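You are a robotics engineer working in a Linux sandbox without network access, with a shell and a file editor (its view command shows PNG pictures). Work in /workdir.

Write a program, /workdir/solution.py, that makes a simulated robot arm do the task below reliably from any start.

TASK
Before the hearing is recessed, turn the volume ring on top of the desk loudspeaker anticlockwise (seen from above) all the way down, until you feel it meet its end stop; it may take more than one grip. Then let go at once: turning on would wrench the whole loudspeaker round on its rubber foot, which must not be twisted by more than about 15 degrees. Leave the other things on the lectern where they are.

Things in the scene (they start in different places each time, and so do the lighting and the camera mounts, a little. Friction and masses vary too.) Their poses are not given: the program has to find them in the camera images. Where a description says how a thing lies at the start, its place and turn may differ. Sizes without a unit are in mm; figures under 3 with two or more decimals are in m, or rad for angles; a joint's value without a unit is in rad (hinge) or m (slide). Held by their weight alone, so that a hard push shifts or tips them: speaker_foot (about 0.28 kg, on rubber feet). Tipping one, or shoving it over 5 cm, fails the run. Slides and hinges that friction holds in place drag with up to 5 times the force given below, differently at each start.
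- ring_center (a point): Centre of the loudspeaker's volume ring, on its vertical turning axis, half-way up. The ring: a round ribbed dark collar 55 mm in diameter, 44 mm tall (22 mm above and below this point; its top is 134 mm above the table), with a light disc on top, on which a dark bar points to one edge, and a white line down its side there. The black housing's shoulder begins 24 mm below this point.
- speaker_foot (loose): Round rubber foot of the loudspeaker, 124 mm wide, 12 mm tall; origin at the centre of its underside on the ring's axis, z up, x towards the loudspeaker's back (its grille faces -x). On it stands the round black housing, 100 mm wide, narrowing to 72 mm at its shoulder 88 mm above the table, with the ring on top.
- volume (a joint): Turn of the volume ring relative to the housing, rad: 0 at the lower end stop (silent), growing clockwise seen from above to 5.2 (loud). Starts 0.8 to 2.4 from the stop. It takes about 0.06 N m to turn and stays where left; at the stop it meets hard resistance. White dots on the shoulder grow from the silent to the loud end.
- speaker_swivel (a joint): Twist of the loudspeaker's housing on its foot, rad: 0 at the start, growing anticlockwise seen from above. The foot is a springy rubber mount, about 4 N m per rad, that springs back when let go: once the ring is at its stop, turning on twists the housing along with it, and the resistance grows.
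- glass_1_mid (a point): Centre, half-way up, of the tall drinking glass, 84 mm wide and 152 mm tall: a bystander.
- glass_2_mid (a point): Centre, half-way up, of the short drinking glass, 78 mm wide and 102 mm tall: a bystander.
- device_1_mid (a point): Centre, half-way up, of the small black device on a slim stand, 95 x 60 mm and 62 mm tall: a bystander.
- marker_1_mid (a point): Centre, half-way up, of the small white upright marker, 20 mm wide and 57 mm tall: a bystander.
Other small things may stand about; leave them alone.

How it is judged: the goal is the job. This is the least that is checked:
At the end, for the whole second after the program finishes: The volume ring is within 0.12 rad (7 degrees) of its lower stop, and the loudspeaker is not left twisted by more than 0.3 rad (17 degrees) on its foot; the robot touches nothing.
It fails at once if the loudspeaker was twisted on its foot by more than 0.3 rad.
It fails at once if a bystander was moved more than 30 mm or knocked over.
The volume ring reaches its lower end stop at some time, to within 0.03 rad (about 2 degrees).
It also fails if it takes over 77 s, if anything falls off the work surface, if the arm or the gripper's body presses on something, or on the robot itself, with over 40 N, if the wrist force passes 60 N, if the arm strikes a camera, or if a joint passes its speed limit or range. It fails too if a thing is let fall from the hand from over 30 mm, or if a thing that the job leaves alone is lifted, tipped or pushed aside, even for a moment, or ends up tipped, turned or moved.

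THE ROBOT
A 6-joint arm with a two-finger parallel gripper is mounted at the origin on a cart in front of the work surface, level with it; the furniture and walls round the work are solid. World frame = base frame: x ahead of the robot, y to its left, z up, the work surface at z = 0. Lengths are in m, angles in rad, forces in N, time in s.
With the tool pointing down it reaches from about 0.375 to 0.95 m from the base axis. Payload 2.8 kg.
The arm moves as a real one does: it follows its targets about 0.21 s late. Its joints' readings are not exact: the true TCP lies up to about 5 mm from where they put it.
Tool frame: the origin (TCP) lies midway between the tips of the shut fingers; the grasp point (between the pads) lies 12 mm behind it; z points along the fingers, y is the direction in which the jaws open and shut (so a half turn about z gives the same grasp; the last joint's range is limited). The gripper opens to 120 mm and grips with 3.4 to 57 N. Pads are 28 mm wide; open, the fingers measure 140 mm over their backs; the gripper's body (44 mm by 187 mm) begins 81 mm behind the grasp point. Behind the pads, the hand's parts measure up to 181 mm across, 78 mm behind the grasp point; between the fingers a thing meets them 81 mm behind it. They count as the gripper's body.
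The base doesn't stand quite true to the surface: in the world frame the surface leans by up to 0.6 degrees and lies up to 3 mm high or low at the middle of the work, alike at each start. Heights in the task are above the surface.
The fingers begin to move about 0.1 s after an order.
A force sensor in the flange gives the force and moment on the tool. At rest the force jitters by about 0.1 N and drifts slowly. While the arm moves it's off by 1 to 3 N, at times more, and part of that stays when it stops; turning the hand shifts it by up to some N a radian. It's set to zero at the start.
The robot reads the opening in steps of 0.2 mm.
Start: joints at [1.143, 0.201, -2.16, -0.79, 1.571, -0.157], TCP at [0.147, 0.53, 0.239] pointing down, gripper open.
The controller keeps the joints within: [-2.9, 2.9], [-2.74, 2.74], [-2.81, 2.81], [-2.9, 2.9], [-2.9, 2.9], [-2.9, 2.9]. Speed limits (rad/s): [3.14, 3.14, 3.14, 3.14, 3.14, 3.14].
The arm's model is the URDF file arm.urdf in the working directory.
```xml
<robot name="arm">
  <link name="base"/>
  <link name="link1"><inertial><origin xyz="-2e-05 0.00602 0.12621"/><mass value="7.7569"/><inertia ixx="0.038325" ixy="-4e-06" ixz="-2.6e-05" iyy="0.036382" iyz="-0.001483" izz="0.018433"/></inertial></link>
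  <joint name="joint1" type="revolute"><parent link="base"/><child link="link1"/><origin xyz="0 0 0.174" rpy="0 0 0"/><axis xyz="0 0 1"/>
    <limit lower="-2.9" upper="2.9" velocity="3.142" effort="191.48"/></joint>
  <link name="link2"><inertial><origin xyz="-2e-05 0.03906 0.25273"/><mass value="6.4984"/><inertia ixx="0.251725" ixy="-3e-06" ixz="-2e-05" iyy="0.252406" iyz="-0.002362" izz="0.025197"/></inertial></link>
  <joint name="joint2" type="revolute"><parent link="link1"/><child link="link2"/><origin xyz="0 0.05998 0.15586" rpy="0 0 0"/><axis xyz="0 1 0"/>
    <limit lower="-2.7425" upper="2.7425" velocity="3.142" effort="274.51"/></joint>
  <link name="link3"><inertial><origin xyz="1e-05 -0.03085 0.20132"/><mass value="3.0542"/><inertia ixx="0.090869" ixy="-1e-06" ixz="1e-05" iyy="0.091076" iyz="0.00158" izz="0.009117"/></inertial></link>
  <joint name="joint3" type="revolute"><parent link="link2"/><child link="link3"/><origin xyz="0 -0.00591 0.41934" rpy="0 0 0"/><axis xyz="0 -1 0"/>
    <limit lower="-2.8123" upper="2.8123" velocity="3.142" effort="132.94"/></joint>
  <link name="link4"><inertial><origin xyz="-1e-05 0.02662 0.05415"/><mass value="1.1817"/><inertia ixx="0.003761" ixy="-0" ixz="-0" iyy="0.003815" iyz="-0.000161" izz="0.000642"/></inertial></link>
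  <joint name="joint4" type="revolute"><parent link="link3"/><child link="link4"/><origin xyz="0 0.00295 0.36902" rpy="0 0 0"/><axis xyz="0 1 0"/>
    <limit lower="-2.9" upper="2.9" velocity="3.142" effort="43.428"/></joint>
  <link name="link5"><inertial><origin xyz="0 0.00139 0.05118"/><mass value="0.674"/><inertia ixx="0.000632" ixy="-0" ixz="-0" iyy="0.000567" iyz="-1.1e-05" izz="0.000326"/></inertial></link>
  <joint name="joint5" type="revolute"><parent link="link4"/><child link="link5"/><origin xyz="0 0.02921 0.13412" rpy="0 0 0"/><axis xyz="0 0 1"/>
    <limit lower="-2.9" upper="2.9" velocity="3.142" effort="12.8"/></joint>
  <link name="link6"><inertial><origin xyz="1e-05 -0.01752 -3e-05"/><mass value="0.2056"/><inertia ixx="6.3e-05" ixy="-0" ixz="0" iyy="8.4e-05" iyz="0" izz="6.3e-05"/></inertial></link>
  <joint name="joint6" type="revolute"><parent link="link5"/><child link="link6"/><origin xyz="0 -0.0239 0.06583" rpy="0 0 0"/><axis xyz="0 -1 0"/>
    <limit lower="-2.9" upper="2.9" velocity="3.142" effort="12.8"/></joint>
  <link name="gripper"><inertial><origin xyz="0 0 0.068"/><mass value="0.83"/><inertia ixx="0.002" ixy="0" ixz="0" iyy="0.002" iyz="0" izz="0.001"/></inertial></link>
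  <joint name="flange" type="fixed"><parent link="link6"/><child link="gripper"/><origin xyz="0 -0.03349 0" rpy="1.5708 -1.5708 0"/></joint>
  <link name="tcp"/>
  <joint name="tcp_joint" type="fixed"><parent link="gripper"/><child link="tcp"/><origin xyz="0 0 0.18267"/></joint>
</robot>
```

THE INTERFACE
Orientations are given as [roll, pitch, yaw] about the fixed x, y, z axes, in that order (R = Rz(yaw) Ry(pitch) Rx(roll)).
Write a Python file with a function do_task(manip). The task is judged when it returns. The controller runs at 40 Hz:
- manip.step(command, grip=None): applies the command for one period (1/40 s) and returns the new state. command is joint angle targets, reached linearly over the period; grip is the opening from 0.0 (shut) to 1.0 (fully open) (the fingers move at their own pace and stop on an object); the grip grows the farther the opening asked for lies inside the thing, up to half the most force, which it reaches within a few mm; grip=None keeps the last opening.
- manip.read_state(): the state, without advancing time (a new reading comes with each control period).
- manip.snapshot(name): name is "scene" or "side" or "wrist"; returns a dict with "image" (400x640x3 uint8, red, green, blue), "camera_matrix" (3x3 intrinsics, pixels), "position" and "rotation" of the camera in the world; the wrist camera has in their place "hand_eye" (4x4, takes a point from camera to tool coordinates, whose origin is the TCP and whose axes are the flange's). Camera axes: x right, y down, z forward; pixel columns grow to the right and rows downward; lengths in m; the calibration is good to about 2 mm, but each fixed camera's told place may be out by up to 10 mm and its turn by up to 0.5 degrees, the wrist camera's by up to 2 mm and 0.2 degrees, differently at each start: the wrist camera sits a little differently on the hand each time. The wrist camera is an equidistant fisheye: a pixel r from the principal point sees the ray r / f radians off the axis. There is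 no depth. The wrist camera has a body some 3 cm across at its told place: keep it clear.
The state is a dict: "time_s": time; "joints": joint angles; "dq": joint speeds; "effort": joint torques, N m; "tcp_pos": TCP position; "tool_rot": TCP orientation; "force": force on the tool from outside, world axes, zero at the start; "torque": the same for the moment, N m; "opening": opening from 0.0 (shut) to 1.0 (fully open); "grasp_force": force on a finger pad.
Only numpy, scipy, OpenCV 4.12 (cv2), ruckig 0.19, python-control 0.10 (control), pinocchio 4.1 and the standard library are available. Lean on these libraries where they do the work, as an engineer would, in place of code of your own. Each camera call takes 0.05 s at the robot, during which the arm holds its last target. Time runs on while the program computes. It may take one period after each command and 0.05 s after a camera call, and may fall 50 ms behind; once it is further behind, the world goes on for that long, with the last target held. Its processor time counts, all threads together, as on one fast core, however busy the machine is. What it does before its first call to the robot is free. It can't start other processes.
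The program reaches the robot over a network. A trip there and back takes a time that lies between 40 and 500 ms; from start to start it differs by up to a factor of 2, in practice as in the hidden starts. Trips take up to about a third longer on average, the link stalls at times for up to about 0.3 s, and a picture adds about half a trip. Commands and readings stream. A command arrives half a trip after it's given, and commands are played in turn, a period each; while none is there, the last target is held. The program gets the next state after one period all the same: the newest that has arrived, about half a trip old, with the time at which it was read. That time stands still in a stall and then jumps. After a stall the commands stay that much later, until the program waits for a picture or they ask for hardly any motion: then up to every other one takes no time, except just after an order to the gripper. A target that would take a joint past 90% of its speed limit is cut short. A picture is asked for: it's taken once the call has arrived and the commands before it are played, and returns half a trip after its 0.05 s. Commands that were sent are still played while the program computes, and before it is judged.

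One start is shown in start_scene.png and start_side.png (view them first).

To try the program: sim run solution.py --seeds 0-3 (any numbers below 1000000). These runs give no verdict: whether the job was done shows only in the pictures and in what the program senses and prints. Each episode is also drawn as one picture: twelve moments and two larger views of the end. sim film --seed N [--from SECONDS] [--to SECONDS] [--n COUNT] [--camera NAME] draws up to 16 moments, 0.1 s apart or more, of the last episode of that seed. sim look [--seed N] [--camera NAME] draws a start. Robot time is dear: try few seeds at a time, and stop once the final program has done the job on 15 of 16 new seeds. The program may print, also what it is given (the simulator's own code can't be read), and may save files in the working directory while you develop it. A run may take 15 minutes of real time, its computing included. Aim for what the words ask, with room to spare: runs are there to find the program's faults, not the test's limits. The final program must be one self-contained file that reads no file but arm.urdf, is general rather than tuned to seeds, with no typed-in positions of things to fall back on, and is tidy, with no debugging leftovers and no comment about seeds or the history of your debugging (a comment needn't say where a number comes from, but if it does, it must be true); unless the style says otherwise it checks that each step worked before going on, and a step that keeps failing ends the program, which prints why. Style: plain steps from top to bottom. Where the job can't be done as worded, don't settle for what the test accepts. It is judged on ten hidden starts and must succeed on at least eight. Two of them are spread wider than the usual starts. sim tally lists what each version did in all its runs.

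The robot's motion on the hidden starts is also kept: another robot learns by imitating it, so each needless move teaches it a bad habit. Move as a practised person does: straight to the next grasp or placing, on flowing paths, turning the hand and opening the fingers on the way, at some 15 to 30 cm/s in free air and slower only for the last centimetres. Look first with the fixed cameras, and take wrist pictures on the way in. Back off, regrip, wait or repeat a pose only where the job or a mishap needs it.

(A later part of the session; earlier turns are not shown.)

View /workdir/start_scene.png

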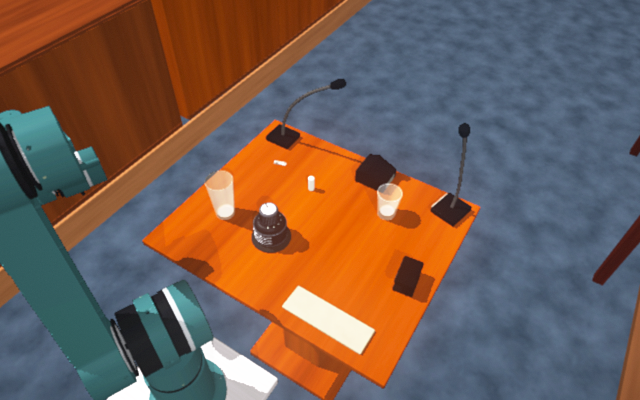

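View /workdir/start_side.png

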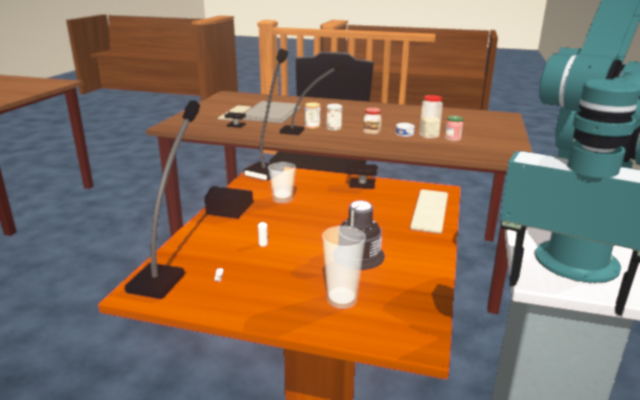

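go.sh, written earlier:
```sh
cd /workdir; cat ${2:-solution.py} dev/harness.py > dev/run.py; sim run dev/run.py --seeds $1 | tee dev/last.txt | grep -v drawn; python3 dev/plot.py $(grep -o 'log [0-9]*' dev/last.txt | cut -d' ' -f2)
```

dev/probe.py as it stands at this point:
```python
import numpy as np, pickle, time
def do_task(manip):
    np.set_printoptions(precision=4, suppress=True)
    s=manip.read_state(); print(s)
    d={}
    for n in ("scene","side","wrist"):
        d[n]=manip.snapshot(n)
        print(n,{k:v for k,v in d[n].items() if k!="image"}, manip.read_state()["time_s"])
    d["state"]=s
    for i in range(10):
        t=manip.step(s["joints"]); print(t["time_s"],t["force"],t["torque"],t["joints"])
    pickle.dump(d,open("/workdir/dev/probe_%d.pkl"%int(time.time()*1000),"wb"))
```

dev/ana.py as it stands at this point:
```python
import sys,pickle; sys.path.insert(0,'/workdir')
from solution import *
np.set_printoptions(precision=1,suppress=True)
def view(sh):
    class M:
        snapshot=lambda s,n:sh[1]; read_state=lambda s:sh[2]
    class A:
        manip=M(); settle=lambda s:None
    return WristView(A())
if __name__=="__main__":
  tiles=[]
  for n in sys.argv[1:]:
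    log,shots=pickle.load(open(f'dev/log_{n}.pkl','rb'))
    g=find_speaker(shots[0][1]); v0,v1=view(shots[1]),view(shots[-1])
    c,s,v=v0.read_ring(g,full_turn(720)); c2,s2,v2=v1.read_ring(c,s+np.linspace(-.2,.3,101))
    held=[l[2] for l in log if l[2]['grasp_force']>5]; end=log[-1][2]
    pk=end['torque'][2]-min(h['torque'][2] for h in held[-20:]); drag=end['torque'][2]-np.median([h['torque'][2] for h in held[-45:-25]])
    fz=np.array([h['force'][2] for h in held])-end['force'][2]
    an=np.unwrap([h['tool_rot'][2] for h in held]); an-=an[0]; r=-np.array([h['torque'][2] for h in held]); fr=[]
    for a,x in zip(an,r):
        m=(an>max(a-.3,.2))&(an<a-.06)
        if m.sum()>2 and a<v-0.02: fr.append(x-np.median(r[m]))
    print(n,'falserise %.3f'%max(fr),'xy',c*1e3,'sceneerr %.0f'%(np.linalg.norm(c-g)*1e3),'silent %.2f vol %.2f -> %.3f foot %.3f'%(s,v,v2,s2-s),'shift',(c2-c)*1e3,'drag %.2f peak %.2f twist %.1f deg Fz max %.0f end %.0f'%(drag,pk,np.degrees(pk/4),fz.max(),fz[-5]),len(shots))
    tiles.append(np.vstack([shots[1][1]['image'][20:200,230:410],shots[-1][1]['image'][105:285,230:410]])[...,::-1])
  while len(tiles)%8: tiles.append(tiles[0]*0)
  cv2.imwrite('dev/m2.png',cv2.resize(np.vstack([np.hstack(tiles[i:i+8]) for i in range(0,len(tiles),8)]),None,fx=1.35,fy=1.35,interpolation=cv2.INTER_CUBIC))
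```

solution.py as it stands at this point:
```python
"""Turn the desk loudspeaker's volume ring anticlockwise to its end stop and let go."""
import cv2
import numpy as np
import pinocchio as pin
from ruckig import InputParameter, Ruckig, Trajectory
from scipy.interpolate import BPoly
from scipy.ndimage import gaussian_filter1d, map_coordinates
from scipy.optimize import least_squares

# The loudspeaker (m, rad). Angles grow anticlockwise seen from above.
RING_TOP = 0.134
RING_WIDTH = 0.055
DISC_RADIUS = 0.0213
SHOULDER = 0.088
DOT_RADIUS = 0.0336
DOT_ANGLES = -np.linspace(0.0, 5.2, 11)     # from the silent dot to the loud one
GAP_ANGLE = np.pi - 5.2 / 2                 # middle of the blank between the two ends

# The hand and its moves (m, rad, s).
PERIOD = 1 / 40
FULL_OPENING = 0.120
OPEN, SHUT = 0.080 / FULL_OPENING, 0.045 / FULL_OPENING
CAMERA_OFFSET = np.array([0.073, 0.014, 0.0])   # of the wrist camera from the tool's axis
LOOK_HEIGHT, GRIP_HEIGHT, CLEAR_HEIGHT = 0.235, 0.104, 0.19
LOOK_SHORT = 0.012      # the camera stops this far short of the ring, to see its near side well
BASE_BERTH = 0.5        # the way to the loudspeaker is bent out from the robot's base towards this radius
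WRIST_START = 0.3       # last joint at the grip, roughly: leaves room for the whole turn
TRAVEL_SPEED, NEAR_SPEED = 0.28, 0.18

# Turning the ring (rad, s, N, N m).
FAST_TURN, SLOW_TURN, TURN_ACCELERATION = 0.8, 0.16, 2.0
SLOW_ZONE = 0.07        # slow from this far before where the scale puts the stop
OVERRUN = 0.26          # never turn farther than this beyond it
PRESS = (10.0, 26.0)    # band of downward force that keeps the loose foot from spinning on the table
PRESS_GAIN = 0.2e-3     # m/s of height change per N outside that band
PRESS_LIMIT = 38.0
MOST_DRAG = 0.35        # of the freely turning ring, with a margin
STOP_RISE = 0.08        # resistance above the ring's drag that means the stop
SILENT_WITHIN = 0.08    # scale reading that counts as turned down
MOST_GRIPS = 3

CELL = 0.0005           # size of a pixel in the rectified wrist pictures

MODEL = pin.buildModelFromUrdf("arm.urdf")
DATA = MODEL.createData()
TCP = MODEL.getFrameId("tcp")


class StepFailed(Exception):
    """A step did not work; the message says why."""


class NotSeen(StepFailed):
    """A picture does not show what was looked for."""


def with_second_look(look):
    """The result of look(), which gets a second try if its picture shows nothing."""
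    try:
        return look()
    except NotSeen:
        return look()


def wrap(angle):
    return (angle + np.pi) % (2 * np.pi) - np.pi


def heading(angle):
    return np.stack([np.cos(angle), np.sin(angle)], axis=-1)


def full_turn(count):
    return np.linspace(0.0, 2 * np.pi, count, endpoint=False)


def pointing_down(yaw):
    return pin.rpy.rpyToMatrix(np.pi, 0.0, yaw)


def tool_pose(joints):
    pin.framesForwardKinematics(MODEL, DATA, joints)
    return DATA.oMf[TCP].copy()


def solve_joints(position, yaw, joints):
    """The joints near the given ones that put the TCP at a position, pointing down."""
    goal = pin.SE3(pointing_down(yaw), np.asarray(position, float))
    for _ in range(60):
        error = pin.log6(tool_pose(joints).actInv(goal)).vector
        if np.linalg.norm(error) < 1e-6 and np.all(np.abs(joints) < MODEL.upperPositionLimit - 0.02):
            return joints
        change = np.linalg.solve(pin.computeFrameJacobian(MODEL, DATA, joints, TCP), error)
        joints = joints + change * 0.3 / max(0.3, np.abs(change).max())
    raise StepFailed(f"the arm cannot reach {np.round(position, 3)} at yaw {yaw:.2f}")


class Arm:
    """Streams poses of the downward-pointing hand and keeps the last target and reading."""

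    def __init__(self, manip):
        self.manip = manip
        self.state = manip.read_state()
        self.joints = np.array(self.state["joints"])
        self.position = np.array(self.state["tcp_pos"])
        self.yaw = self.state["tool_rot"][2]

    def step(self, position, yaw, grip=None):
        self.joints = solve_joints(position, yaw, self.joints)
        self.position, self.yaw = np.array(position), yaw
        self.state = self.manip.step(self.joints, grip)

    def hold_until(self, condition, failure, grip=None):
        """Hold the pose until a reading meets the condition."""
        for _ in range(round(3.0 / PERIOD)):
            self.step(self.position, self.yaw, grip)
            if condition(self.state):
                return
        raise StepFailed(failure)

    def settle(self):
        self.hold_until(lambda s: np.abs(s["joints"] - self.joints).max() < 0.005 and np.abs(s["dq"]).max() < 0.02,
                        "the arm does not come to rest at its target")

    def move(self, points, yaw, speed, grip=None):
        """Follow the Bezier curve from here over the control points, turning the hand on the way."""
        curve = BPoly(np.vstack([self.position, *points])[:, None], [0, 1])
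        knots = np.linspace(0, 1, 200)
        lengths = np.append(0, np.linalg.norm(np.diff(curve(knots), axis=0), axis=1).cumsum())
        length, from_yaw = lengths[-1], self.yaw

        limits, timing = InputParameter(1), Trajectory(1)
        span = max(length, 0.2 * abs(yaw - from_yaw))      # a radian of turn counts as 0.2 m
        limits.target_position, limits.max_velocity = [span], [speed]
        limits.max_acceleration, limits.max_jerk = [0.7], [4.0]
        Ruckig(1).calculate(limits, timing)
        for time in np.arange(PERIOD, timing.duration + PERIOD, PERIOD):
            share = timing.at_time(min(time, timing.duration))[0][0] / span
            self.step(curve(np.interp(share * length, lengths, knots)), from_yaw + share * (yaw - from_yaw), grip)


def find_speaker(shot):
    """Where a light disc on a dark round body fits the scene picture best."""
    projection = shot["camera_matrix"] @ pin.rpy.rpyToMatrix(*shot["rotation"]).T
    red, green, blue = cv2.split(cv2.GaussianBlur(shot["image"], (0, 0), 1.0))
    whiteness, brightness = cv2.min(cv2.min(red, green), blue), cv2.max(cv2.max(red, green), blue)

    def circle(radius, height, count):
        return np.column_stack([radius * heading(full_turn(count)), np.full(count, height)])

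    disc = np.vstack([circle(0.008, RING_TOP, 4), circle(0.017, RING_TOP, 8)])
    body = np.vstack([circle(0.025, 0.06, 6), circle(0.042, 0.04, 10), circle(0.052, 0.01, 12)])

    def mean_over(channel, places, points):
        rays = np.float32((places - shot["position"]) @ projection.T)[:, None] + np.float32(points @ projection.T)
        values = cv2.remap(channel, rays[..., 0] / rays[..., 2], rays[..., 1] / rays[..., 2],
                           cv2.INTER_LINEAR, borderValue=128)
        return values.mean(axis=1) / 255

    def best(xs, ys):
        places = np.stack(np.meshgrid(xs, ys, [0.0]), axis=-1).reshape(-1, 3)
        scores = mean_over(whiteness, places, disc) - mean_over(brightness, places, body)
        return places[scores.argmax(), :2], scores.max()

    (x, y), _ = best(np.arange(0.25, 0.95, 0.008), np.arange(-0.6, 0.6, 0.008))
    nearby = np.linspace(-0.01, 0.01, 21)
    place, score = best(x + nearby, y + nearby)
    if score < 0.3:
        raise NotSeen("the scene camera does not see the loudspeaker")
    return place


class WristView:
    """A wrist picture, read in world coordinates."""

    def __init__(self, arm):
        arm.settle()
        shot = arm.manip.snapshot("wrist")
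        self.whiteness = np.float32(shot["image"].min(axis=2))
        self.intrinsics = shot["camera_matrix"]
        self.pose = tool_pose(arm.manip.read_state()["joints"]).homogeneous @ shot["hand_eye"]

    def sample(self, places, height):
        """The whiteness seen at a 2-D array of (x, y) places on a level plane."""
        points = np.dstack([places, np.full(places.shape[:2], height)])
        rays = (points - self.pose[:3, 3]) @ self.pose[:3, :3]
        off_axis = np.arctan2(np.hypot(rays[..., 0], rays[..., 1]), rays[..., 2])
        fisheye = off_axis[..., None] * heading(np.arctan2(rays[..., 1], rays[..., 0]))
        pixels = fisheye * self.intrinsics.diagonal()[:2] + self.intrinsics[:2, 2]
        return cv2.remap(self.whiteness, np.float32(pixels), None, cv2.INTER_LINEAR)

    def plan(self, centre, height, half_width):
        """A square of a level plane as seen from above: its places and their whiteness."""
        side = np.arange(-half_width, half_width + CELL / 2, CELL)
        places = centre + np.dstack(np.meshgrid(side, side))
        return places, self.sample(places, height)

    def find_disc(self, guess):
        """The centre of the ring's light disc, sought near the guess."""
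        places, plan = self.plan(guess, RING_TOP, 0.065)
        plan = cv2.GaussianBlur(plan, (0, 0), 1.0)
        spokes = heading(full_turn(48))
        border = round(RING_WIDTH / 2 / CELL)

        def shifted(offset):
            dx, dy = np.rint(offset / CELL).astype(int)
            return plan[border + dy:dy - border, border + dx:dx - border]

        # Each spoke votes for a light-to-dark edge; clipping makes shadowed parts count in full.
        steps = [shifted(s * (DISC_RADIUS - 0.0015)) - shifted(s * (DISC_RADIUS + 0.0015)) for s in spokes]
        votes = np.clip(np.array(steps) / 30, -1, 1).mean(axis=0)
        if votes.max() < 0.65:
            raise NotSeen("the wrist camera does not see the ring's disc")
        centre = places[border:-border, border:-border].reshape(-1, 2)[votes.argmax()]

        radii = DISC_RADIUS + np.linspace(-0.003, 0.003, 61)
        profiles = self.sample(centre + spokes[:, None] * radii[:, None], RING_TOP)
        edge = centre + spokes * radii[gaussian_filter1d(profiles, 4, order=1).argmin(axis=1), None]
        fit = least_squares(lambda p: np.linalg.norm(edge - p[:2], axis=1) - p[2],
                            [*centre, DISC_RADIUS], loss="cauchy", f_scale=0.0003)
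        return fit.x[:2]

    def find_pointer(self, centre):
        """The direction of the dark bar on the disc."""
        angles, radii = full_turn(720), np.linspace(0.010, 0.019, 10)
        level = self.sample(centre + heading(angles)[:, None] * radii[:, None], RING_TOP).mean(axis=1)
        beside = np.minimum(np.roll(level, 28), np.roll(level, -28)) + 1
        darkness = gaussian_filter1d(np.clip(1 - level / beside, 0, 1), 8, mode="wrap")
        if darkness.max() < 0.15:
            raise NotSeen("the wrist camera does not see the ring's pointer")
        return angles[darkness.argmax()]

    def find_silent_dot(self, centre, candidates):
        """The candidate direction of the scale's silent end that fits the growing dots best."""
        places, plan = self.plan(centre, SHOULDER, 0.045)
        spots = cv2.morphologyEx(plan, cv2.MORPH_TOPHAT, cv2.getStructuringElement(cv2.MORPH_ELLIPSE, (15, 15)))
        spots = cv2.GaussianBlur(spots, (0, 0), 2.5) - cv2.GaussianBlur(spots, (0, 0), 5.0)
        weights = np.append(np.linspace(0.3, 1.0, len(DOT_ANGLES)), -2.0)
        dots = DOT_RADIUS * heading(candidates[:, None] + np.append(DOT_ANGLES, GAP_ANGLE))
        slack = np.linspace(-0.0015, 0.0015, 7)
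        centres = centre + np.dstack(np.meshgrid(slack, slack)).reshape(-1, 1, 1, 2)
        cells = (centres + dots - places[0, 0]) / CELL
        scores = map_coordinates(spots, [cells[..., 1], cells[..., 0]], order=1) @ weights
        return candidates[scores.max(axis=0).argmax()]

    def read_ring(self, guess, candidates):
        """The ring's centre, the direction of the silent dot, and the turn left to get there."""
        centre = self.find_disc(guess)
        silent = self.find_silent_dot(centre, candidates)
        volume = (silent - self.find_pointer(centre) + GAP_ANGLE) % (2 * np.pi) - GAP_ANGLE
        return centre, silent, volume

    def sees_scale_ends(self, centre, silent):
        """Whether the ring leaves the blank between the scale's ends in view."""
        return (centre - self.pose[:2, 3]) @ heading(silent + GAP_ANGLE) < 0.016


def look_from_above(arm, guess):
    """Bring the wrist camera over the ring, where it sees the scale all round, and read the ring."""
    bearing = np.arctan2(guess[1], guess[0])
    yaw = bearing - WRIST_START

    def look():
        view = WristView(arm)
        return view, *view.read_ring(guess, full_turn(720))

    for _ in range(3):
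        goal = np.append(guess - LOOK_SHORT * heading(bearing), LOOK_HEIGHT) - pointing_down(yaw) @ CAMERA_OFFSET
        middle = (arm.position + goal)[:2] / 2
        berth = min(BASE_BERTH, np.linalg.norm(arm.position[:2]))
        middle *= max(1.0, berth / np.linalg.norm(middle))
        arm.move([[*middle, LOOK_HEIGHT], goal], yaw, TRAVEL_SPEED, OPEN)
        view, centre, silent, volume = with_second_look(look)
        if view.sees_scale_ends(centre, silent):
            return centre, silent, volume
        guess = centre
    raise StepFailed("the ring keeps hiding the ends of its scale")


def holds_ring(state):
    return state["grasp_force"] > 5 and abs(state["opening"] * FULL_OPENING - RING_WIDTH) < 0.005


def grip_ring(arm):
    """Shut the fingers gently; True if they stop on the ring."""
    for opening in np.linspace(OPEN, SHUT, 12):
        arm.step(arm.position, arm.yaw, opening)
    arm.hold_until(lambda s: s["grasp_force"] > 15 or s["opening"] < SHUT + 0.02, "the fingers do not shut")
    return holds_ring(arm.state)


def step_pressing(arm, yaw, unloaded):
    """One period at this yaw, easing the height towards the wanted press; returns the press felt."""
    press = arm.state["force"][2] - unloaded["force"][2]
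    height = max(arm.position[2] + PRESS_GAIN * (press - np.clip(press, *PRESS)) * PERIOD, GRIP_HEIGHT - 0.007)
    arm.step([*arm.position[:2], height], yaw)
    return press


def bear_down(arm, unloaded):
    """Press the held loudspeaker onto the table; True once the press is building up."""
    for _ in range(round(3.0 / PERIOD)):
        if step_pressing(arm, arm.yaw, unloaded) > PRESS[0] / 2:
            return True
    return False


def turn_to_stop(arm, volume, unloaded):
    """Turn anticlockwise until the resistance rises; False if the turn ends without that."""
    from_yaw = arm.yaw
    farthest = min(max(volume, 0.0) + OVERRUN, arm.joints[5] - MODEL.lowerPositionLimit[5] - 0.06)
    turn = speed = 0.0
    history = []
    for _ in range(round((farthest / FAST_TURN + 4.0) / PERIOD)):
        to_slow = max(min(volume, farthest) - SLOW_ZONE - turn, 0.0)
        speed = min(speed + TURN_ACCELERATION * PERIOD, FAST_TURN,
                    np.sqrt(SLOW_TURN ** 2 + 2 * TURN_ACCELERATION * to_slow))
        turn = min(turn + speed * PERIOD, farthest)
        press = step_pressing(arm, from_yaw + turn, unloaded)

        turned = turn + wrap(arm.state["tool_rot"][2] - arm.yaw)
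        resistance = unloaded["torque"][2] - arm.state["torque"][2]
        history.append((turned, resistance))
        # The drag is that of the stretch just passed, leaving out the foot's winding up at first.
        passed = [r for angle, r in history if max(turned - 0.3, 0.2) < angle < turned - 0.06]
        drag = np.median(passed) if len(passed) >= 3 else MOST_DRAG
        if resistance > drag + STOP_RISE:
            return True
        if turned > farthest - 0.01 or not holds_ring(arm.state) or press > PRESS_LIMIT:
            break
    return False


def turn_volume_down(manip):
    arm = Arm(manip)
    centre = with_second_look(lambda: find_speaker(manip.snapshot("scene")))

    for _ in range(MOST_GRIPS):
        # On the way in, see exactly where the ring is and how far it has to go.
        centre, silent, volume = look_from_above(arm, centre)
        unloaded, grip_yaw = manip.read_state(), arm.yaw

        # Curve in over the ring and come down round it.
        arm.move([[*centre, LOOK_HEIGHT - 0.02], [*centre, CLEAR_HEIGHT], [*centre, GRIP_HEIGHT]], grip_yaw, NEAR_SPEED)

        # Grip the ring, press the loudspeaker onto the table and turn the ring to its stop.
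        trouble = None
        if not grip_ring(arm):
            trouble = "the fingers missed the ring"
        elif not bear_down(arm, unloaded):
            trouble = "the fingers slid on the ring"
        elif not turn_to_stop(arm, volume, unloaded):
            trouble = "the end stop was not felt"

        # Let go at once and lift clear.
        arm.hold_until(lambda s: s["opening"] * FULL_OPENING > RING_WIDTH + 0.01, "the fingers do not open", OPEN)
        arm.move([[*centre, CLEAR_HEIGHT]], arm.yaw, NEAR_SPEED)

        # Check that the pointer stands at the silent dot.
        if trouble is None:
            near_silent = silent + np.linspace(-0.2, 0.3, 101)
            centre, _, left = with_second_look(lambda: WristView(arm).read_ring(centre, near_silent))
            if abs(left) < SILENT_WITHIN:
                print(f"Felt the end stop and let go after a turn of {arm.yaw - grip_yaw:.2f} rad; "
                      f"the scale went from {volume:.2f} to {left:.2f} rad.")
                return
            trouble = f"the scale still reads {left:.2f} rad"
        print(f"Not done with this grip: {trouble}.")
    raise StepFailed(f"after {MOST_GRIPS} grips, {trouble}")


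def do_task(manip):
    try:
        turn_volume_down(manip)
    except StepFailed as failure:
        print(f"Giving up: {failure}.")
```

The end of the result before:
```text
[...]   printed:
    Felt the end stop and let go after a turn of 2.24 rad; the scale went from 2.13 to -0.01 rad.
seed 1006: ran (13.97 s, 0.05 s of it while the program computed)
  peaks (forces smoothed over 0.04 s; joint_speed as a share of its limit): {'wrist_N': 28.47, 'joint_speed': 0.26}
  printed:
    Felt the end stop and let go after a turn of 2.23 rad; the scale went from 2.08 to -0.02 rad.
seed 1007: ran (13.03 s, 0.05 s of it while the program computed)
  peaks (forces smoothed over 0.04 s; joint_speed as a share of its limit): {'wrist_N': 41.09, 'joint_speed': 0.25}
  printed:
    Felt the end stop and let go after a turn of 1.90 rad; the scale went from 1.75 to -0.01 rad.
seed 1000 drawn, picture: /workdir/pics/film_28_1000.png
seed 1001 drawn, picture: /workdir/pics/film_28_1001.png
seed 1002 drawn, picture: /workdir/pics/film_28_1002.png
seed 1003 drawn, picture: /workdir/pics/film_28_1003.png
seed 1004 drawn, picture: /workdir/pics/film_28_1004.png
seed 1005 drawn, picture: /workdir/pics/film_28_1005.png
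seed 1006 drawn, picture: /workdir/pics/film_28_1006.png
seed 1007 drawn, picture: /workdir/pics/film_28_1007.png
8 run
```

```bash
cd /workdir; cp solution.py dev/v1.py; bash dev/go.sh 1005,1007; cat > dev/t6.py <<'E'
import sys,glob; sys.path.insert(0,'/workdir/dev')
from ana import *
rows=[]
for f in sorted(glob.glob('dev/log_*.pkl')):
    log,shots=pickle.load(open(f,'rb')); n,w,s=shots[1]; H=np.linalg.inv(w['hand_eye']); K=w['camera_matrix']
    im=cv2.resize(w['image'][...,::-1],None,fx=4,fy=4,interpolation=cv2.INTER_CUBIC)
    for sg in(-1,1):
      for x,z in ((0,0),(.007,0),(-.007,0),(.014,-.024),(-.014,-.024)):
        c=(H@[x,sg*s['opening']*.06,z,1])[:3]; r=np.hypot(*c[:2]); p=c[:2]/r*np.arctan2(r,c[2])*K[0,0]+K[:2,2]
        cv2.circle(im,tuple(((p+.5)*4).astype(int).tolist()),2,(0,255,0),-1)
    t=np.hstack([im[880:1240,720:960],im[880:1240,1460:1700]]); cv2.putText(t,f[8:14],(5,15),0,.5,(255,255,255)); rows.append(t)
while len(rows)%4: rows.append(rows[0]*0)
cv2.imwrite('dev/m2.png',np.vstack([np.hstack(rows[i:i+4]) for i in range(0,len(rows),4)]))
E
python3 dev/t6.py
```

View /workdir/dev/m.png

View /workdir/dev/m2.png

```text
seed 1005: ran (13.05 s, 0.05 s of it while the program computed)
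  peaks (forces smoothed over 0.04 s; joint_speed as a share of its limit): {'wrist_N': 38.3, 'joint_speed': 0.26}
  printed:
    Felt the end stop and let go after a turn of 2.24 rad; the scale went from 2.13 to -0.01 rad.
    log 206196
seed 1007: ran (13.03 s, 0.06 s of it while the program computed)
  peaks (forces smoothed over 0.04 s; joint_speed as a share of its limit): {'wrist_N': 41.09, 'joint_speed': 0.25}
  printed:
    Felt the end stop and let go after a turn of 1.91 rad; the scale went from 1.75 to -0.02 rad.
    log 192617
2 run
206196 falserise 0.020 xy [585.2 102. ] sceneerr 7 silent 2.78 vol 2.13 -> -0.007 foot 0.010 shift [1.8 2.2] drag 0.08 peak 0.28 twist 4.0 deg Fz max 31 end 23 3
192617 falserise 0.035 xy [579.3 146.8] sceneerr 3 silent 2.73 vol 1.75 -> -0.020 foot 0.015 shift [-0.9  2.2] drag 0.27 peak 0.52 twist 7.4 deg Fz max 34 end 31 3
```

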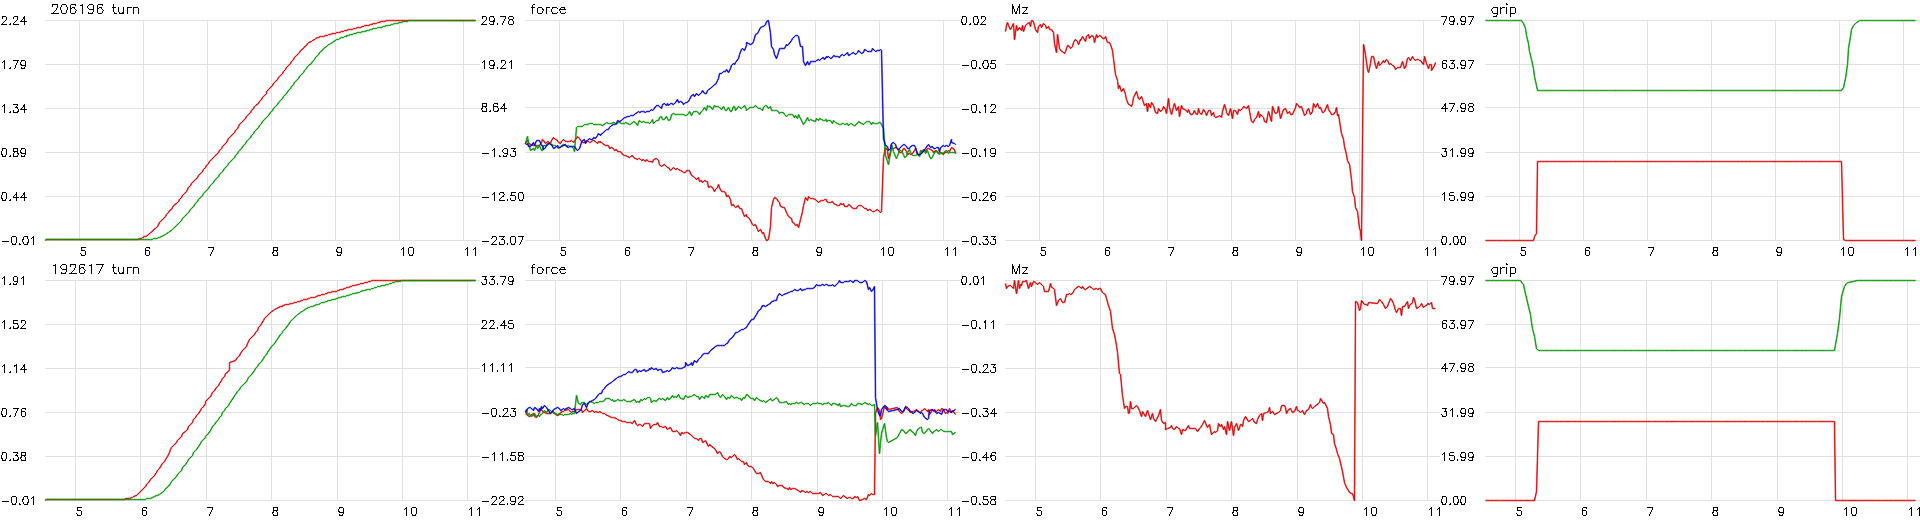

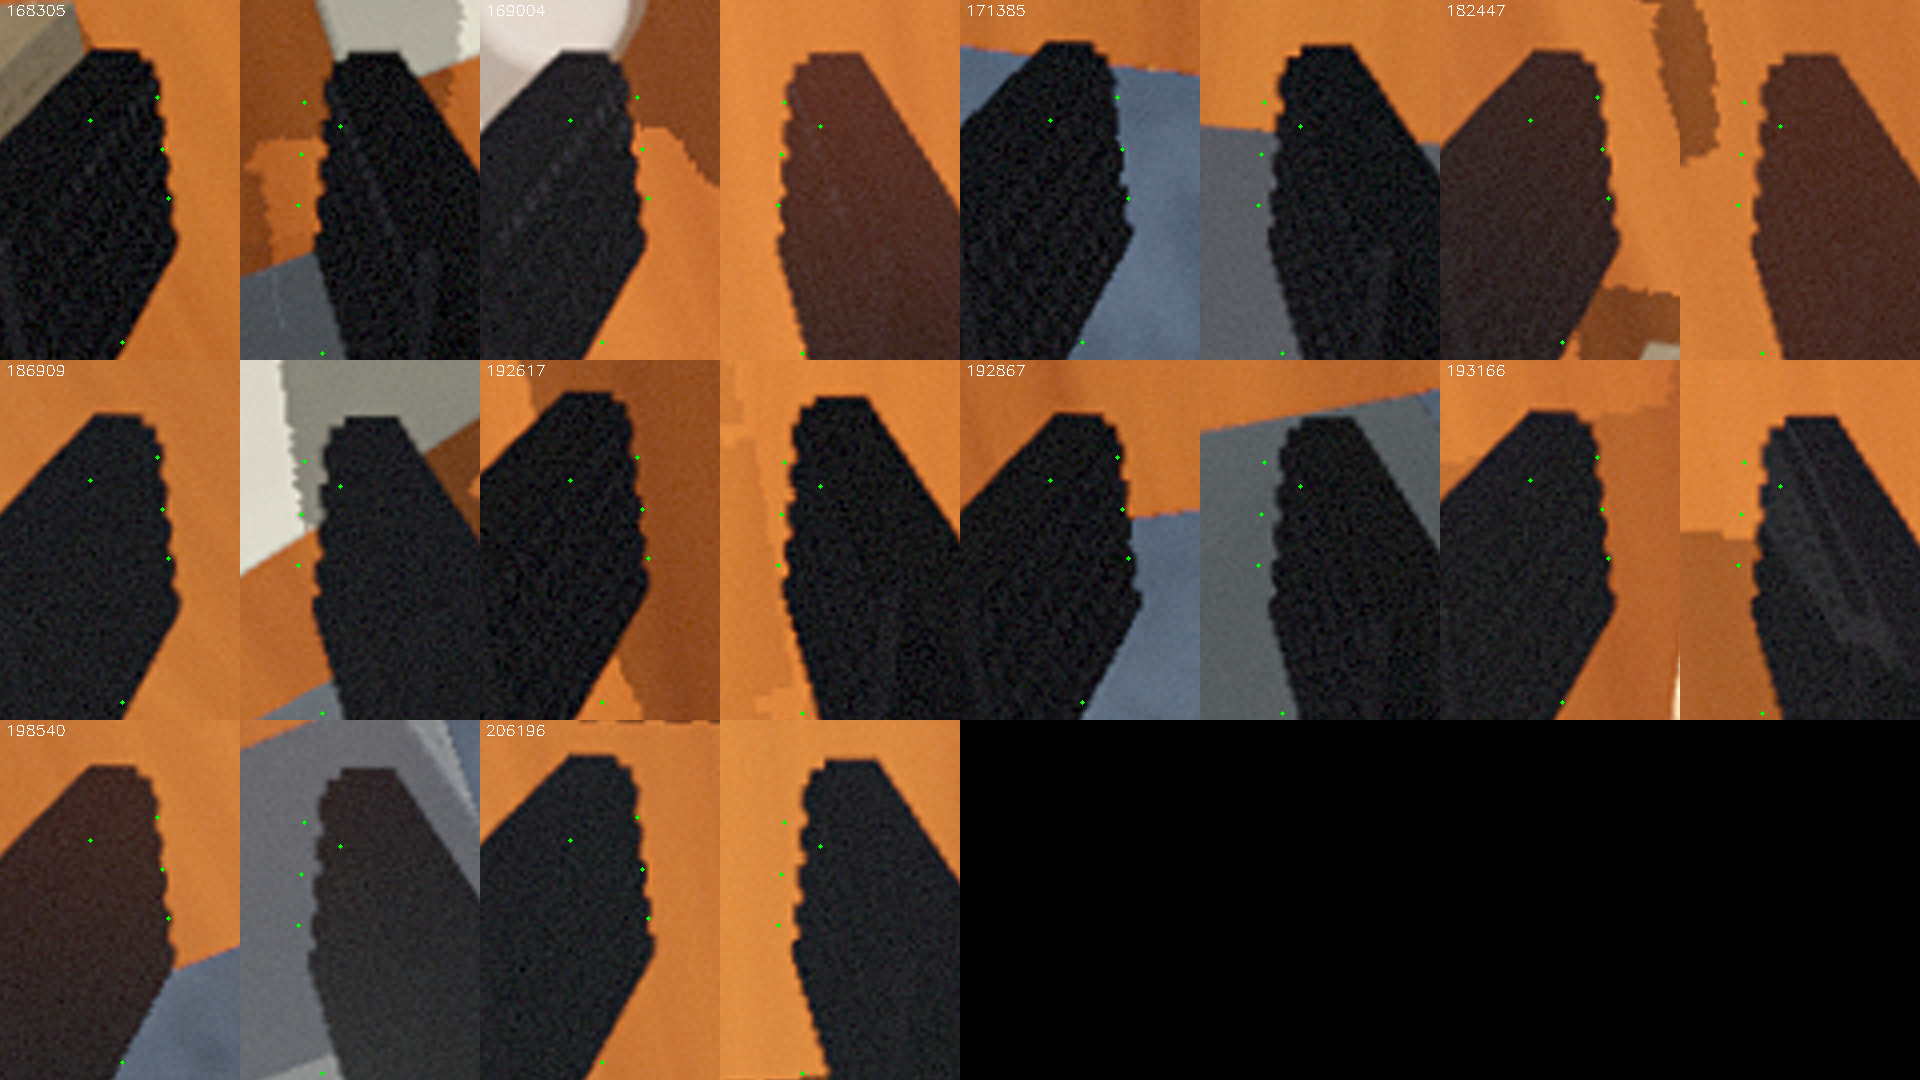

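```bash
cd /workdir; python3 - <<'E'
s=open('solution.py').read()
a=s.index('    def __init__(self, arm):\n        arm.settle'); b=s.index('    def plan(')
s=s[:a]+'''    def __init__(self, arm):
        arm.settle()
        shot = arm.manip.snapshot("wrist")
        state = arm.manip.read_state()
        self.whiteness = np.float32(shot["image"].min(axis=2))
        self.intrinsics = shot["camera_matrix"]
        self.pose = tool_pose(state["joints"]).homogeneous @ true_hand_eye(shot, state["opening"])

    def sample(self, places, height):
        return sample_fisheye(self.whiteness, self.intrinsics, self.pose, places, height)

'''+s[b:]
s=s.replace('''class WristView:''','''def sample_fisheye(image, intrinsics, camera_pose, places, z):
    """What the wrist camera sees at a 2-D array of (x, y) places on the plane at z."""
    points = np.dstack([places, np.full(places.shape[:2], z)])
    rays = (points - camera_pose[:3, 3]) @ camera_pose[:3, :3]
    off_axis = np.arctan2(np.hypot(rays[..., 0], rays[..., 1]), rays[..., 2])
    fisheye = off_axis[..., None] * heading(np.arctan2(rays[..., 1], rays[..., 0]))
    pixels = fisheye * intrinsics.diagonal()[:2] + intrinsics[:2, 2]
    return cv2.remap(image, np.float32(pixels), None, cv2.INTER_LINEAR)


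def true_hand_eye(shot, opening):
    """The wrist camera's pose on the hand, shifted so that the black fingertips show where they are."""
    shifts = np.linspace(-0.004, 0.004, 81)[:, None]
    sides = np.repeat([-1.0, 1.0], 20)
    half_gap = opening * FULL_OPENING / 2 + TIP_SETBACK

    def edge_shift(x, y, outward):
        places = np.dstack(np.broadcast_arrays(x, y))
        colours = sample_fisheye(shot["image"], shot["camera_matrix"], shot["hand_eye"], places, 0.0)
        profile = (np.log(colours.max(axis=2) + 30.0) * outward).mean(axis=1)
        slope = gaussian_filter1d(profile, 4, order=1)
        return shifts[slope.argmax(), 0] if slope.max() > 0.015 else 0.0

    along_front = half_gap + np.tile(np.linspace(0.003, 0.007, 20), 2)
    along_pad = np.tile(np.linspace(-0.009, 0.009, 20), 2)
    hand_eye = np.array(shot["hand_eye"])
    hand_eye[0, 3] -= edge_shift(TIP_HALF_WIDTH + shifts, sides * along_front, 1.0)
    hand_eye[1, 3] -= edge_shift(along_pad, sides * half_gap + shifts, -sides)
    return hand_eye


class WristView:''')
s=s.replace("CAMERA_OFFSET =","TIP_HALF_WIDTH, TIP_SETBACK = 0.0133, 0.0008    # outline of a fingertip; set back from its pad's face\nCAMERA_OFFSET =")
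open('solution.py','w').write(s)
E
python3 - <<'E'
import os,sys,glob,pickle; os.chdir('/workdir'); sys.path.insert(0,'.')
from solution import *
for f in sorted(glob.glob('dev/log_*.pkl')):
    print(f,[((w['hand_eye']-true_hand_eye(w,s['opening']))[:2,3]*1e3).round(1) for n,w,s in pickle.load(open(f,'rb'))[1][1:]])
E
bash dev/go.sh 1005,1007,6
```

View /workdir/dev/m.png

```text
dev/log_168305.pkl [array([-0.1,  1.3]), array([-0.1,  1.4])]
dev/log_169004.pkl [array([-0.3, -0.5]), array([-0.3, -0.5])]
dev/log_171385.pkl [array([0.8, 0.7]), array([0.8, 0.6])]
dev/log_182447.pkl [array([-0.3,  1.3]), array([-0.3,  1.4])]
dev/log_186909.pkl [array([-0.7,  1.5]), array([-0.6,  1.4])]
dev/log_192617.pkl [array([2.1, 0.3]), array([2. , 0.2])]
dev/log_192867.pkl [array([-0.6,  1.3]), array([-0.7,  1.3])]
dev/log_193166.pkl [array([-0.5,  1.1]), array([-0.5,  1.1])]
dev/log_198540.pkl [array([0.5, 0.9]), array([0.5, 1. ])]
dev/log_206196.pkl [array([1.7, 1.2]), array([1.7, 1.2])]
seed 1005: ran (12.87 s, 0.1 s of it while the program computed)
  peaks (forces smoothed over 0.04 s; joint_speed as a share of its limit): {'wrist_N': 27.26, 'joint_speed': 0.25}
  printed:
    Felt the end stop and let go after a turn of 2.23 rad; the scale went from 2.13 to -0.00 rad.
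    log 206196
seed 1007: ran (13.03 s, 0.06 s of it while the program computed)
  peaks (forces smoothed over 0.04 s; joint_speed as a share of its limit): {'wrist_N': 18.19, 'joint_speed': 0.25}
  printed:
    Felt the end stop and let go after a turn of 1.91 rad; the scale went from 1.75 to -0.01 rad.
    log 192617
seed 6: ran (14.12 s, 0.05 s of it while the program computed)
  peaks (forces smoothed over 0.04 s; joint_speed as a share of its limit): {'wrist_N': 30.24, 'joint_speed': 0.25}
  printed:
    Felt the end stop and let go after a turn of 2.50 rad; the scale went from 2.37 to -0.01 rad.
    log 168305
3 run
206196 falserise 0.020 xy [583.6 103.4] sceneerr 9 silent 2.78 vol 2.13 -> -0.004 foot 0.005 shift [0.6 0.5] drag 0.09 peak 0.27 twist 3.9 deg Fz max 24 end 24 3
192617 falserise 0.035 xy [577.2 147.2] sceneerr 4 silent 2.73 vol 1.75 -> -0.009 foot 0.000 shift [1.  0.2] drag 0.29 peak 0.54 twist 7.7 deg Fz max 17 end 16 3
168305 falserise 0.040 xy [492.6 -62.6] sceneerr 17 silent 2.72 vol 2.37 -> -0.010 foot 0.025 shift [1.2 0. ] drag 0.11 peak 0.38 twist 5.4 deg Fz max 27 end 26 3
```

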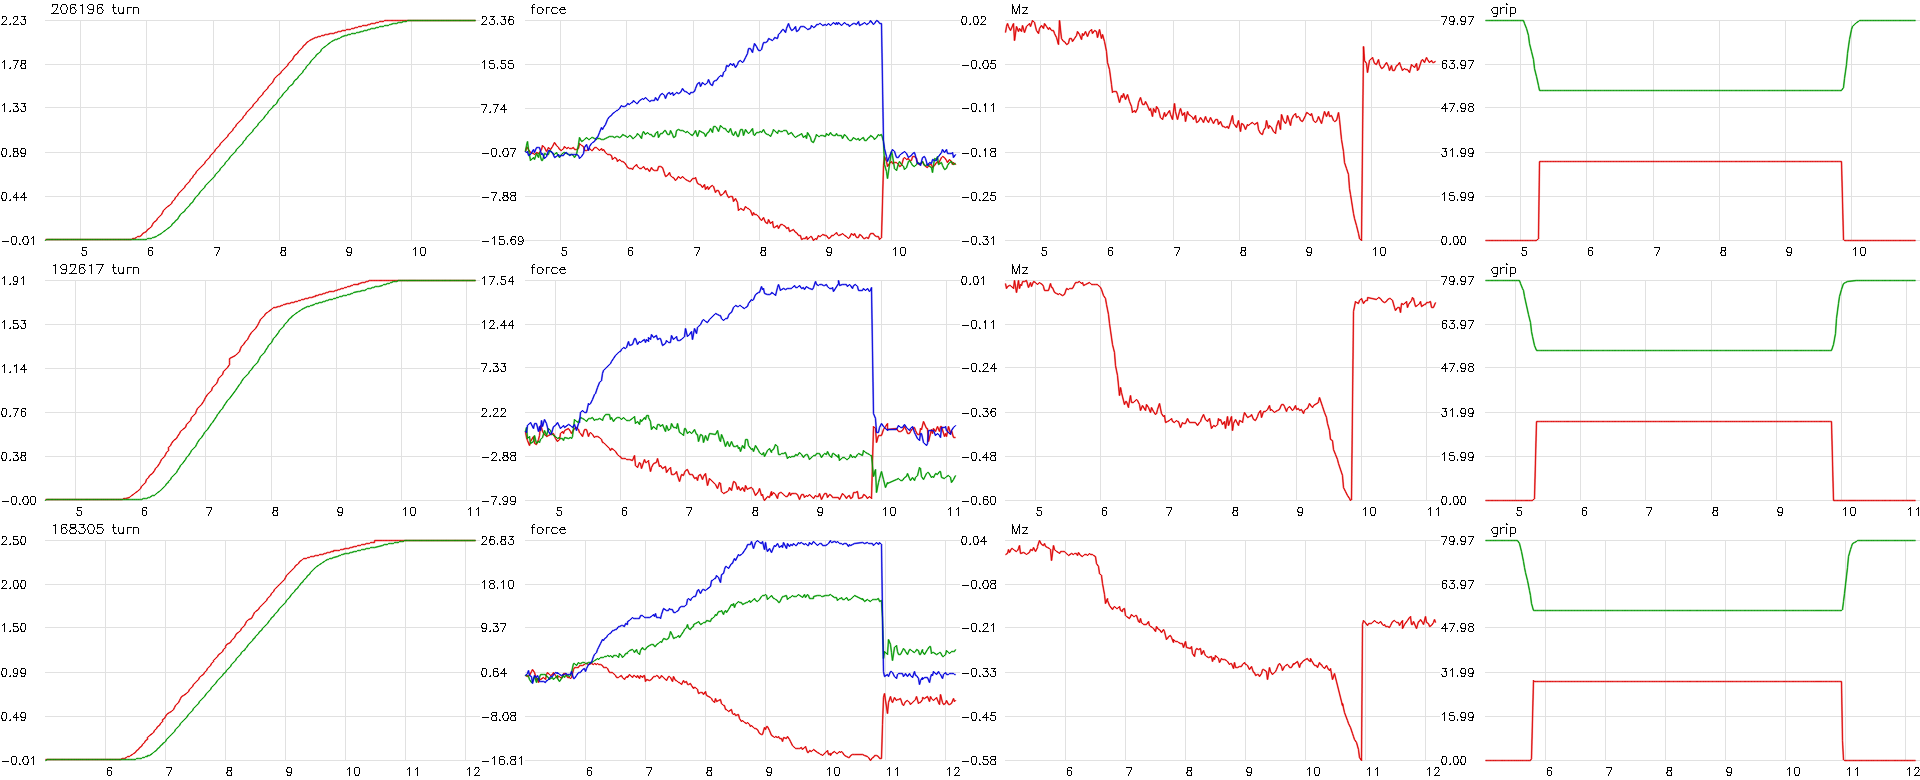

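```bash
cd /workdir; sim run solution.py --seeds 2000-2007 | grep -v printed:
```

```text
seed 2000: ran (12.8 s, 0.06 s of it while the program computed)
  peaks (forces smoothed over 0.04 s; joint_speed as a share of its limit): {'wrist_N': 26.04, 'joint_speed': 0.25}
    Felt the end stop and let go after a turn of 1.93 rad; the scale went from 1.82 to -0.02 rad.
seed 2001: ran (13.12 s, 0.07 s of it while the program computed)
  peaks (forces smoothed over 0.04 s; joint_speed as a share of its limit): {'wrist_N': 17.86, 'joint_speed': 0.25}
    Felt the end stop and let go after a turn of 1.58 rad; the scale went from 1.48 to -0.03 rad.
seed 2002: ran (12.96 s, 0.06 s of it while the program computed)
  peaks (forces smoothed over 0.04 s; joint_speed as a share of its limit): {'wrist_N': 16.38, 'joint_speed': 0.25}
    Felt the end stop and let go after a turn of 2.03 rad; the scale went from 1.90 to -0.00 rad.
seed 2003: ran (13.37 s, 0.06 s of it while the program computed)
  peaks (forces smoothed over 0.04 s; joint_speed as a share of its limit): {'wrist_N': 13.31, 'joint_speed': 0.25}
    Felt the end stop and let go after a turn of 2.52 rad; the scale went from 2.36 to -0.01 rad.
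seed 2004: ran (13.48 s)
  peaks (forces smoothed over 0.04 s; joint_speed as a share of its limit): {'wrist_N': 16.45, 'joint_speed': 0.25}
    Felt the end stop and let go after a turn of 1.83 rad; the scale went from 1.67 to -0.01 rad.
seed 2005: ran (12.37 s, 0.05 s of it while the program computed)
  peaks (forces smoothed over 0.04 s; joint_speed as a share of its limit): {'wrist_N': 15.17, 'joint_speed': 0.25}
    Felt the end stop and let go after a turn of 0.97 rad; the scale went from 0.82 to -0.01 rad.
seed 2006: ran (11.97 s, 0.06 s of it while the program computed)
  peaks (forces smoothed over 0.04 s; joint_speed as a share of its limit): {'wrist_N': 17.45, 'joint_speed': 0.25}
    Felt the end stop and let go after a turn of 1.37 rad; the scale went from 1.27 to -0.02 rad.
seed 2007: ran (12.87 s, 0.06 s of it while the program computed)
  peaks (forces smoothed over 0.04 s; joint_speed as a share of its limit): {'wrist_N': 15.69, 'joint_speed': 0.25}
    Felt the end stop and let go after a turn of 1.39 rad; the scale went from 1.27 to -0.02 rad.
seed 2000 drawn, picture: /workdir/pics/film_41_2000.png
seed 2001 drawn, picture: /workdir/pics/film_41_2001.png
seed 2002 drawn, picture: /workdir/pics/film_41_2002.png
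seed 2003 drawn, picture: /workdir/pics/film_41_2003.png
seed 2004 drawn, picture: /workdir/pics/film_41_2004.png
seed 2005 drawn, picture: /workdir/pics/film_41_2005.png
seed 2006 drawn, picture: /workdir/pics/film_41_2006.png
seed 2007 drawn, picture: /workdir/pics/film_41_2007.png
8 run
```

```bash
cd /workdir; sim run solution.py --seeds 2008-2015 | grep -v printed:; sim tally
```

View /workdir/pics/film_41_2003.png

```text
seed 2008: ran (12.61 s, 0.06 s of it while the program computed)
  peaks (forces smoothed over 0.04 s; joint_speed as a share of its limit): {'wrist_N': 15.94, 'joint_speed': 0.25}
    Felt the end stop and let go after a turn of 1.36 rad; the scale went from 1.20 to -0.02 rad.
seed 2009: ran (13.26 s, 0.06 s of it while the program computed)
  peaks (forces smoothed over 0.04 s; joint_speed as a share of its limit): {'wrist_N': 18.65, 'joint_speed': 0.25}
    Felt the end stop and let go after a turn of 1.46 rad; the scale went from 1.34 to -0.02 rad.
seed 2010: ran (14.0 s, 0.06 s of it while the program computed)
  peaks (forces smoothed over 0.04 s; joint_speed as a share of its limit): {'wrist_N': 22.19, 'joint_speed': 0.25}
    Felt the end stop and let go after a turn of 2.33 rad; the scale went from 2.18 to -0.01 rad.
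seed 2011: ran (13.37 s, 0.05 s of it while the program computed)
  peaks (forces smoothed over 0.04 s; joint_speed as a share of its limit): {'wrist_N': 20.51, 'joint_speed': 0.25}
    Felt the end stop and let go after a turn of 1.99 rad; the scale went from 1.84 to -0.01 rad.
seed 2012: ran (13.87 s, 0.06 s of it while the program computed)
  peaks (forces smoothed over 0.04 s; joint_speed as a share of its limit): {'wrist_N': 35.08, 'joint_speed': 0.26}
    Felt the end stop and let go after a turn of 2.28 rad; the scale went from 2.16 to -0.01 rad.
seed 2013: ran (14.12 s, 0.06 s of it while the program computed)
  peaks (forces smoothed over 0.04 s; joint_speed as a share of its limit): {'wrist_N': 22.0, 'joint_speed': 0.25}
    Felt the end stop and let go after a turn of 2.27 rad; the scale went from 2.14 to -0.01 rad.
seed 2014: ran (13.26 s, 0.05 s of it while the program computed)
  peaks (forces smoothed over 0.04 s; joint_speed as a share of its limit): {'wrist_N': 11.84, 'joint_speed': 0.25}
    Felt the end stop and let go after a turn of 2.22 rad; the scale went from 2.07 to -0.02 rad.
seed 2015: ran (11.75 s, 0.05 s of it while the program computed)
  peaks (forces smoothed over 0.04 s; joint_speed as a share of its limit): {'wrist_N': 15.43, 'joint_speed': 0.25}
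    Felt the end stop and let go after a turn of 1.16 rad; the scale went from 1.06 to 0.00 rad.
seed 2008 drawn, picture: /workdir/pics/film_49_2008.png
seed 2009 drawn, picture: /workdir/pics/film_49_2009.png
seed 2010 drawn, picture: /workdir/pics/film_49_2010.png
seed 2011 drawn, picture: /workdir/pics/film_49_2011.png
seed 2012 drawn, picture: /workdir/pics/film_49_2012.png
seed 2013 drawn, picture: /workdir/pics/film_49_2013.png
seed 2014 drawn, picture: /workdir/pics/film_49_2014.png
seed 2015 drawn, picture: /workdir/pics/film_49_2015.png
8 run
version 1, dev/probe.py: 2 runs, on seeds 0-1; peak wrist force 0 N, highest fall 0 mm, largest shift of a thing to be left alone 0 mm
version 2, dev/p2.py: 2 runs, on seeds 0-1; peak wrist force 1 N, highest fall 0 mm, largest shift of a thing to be left alone 0 mm
version 3, dev/run.py: 3 runs, on seeds 0-2; peak wrist force 19 N, highest fall 0 mm, largest shift of a thing to be left alone 0 mm
version 4, dev/run.py: 4 runs, on seeds 0,2,12,14; peak wrist force 21 N, highest fall 0 mm, largest shift of a thing to be left alone 0 mm
version 5, dev/run.py: 4 runs, on seeds 0,14,20,23; peak wrist force 30 N, highest fall 0 mm, largest shift of a thing to be left alone 0 mm
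version 6, dev/run.py: 4 runs, on seeds 0,6,20,23; peak wrist force 31 N, highest fall 0 mm, largest shift of a thing to be left alone 0 mm
version 7, dev/fault.py: 1 runs, on seeds 0; peak wrist force 15 N, highest fall 0 mm, largest shift of a thing to be left alone 0 mm
version 8, solution.py: 8 runs, on seeds 1000-1007; peak wrist force 41 N, highest fall 0 mm, largest shift of a thing to be left alone 0 mm
version 9, dev/run.py: 2 runs, on seeds 1005,1007; peak wrist force 41 N, highest fall 0 mm, largest shift of a thing to be left alone 0 mm
version 10, dev/run.py: 3 runs, on seeds 6,1005,1007; peak wrist force 30 N, highest fall 0 mm, largest shift of a thing to be left alone 0 mm
version 11, solution.py as it stands: 16 runs, on seeds 2000-2015; peak wrist force 35 N, highest fall 0 mm, largest shift of a thing to be left alone 0 mm
```

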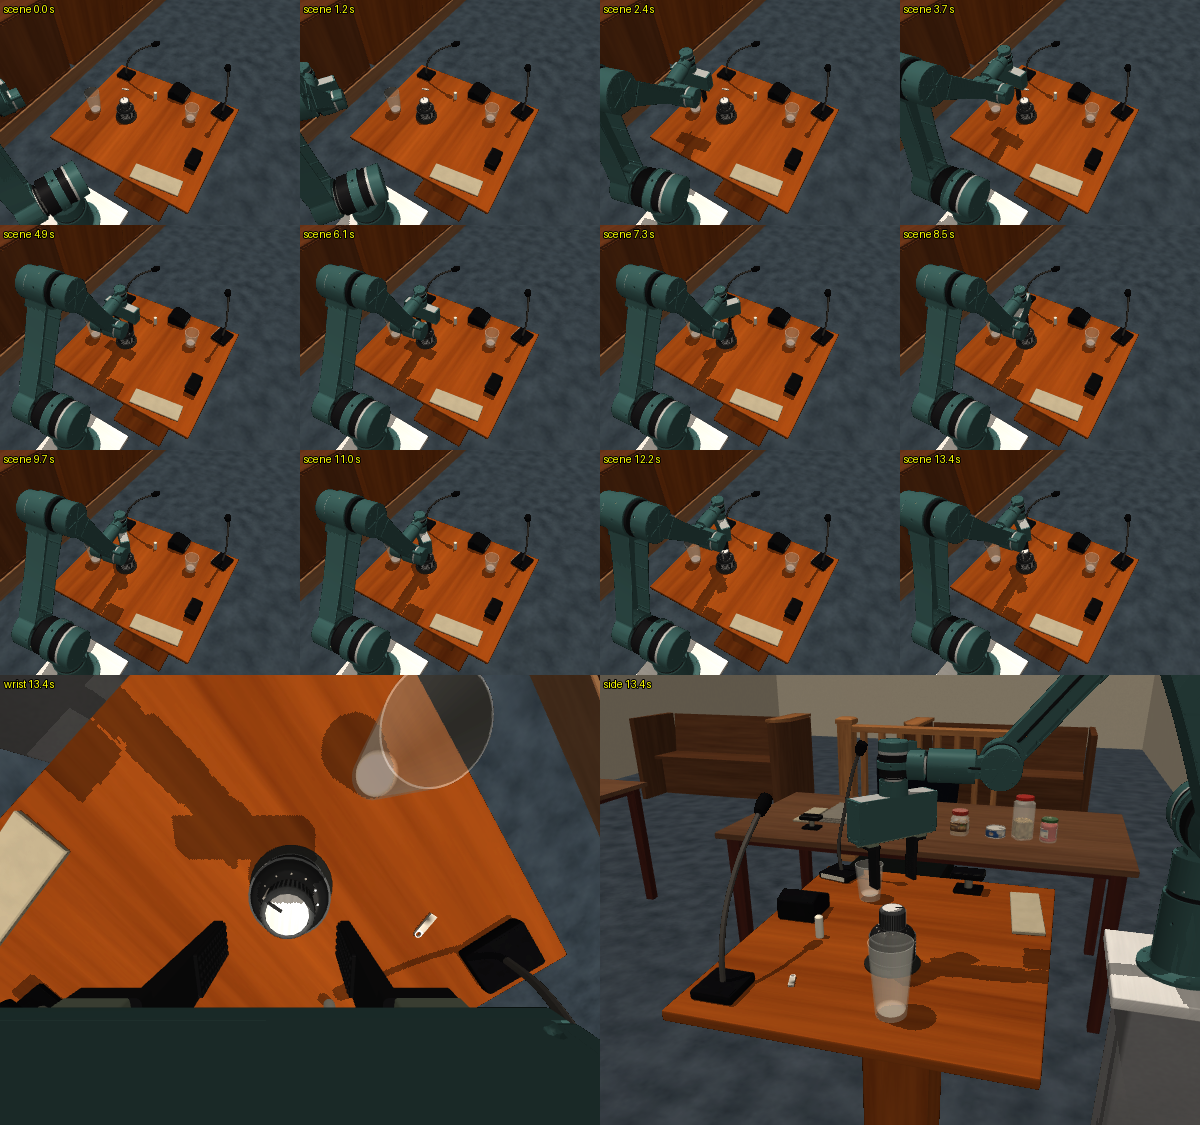

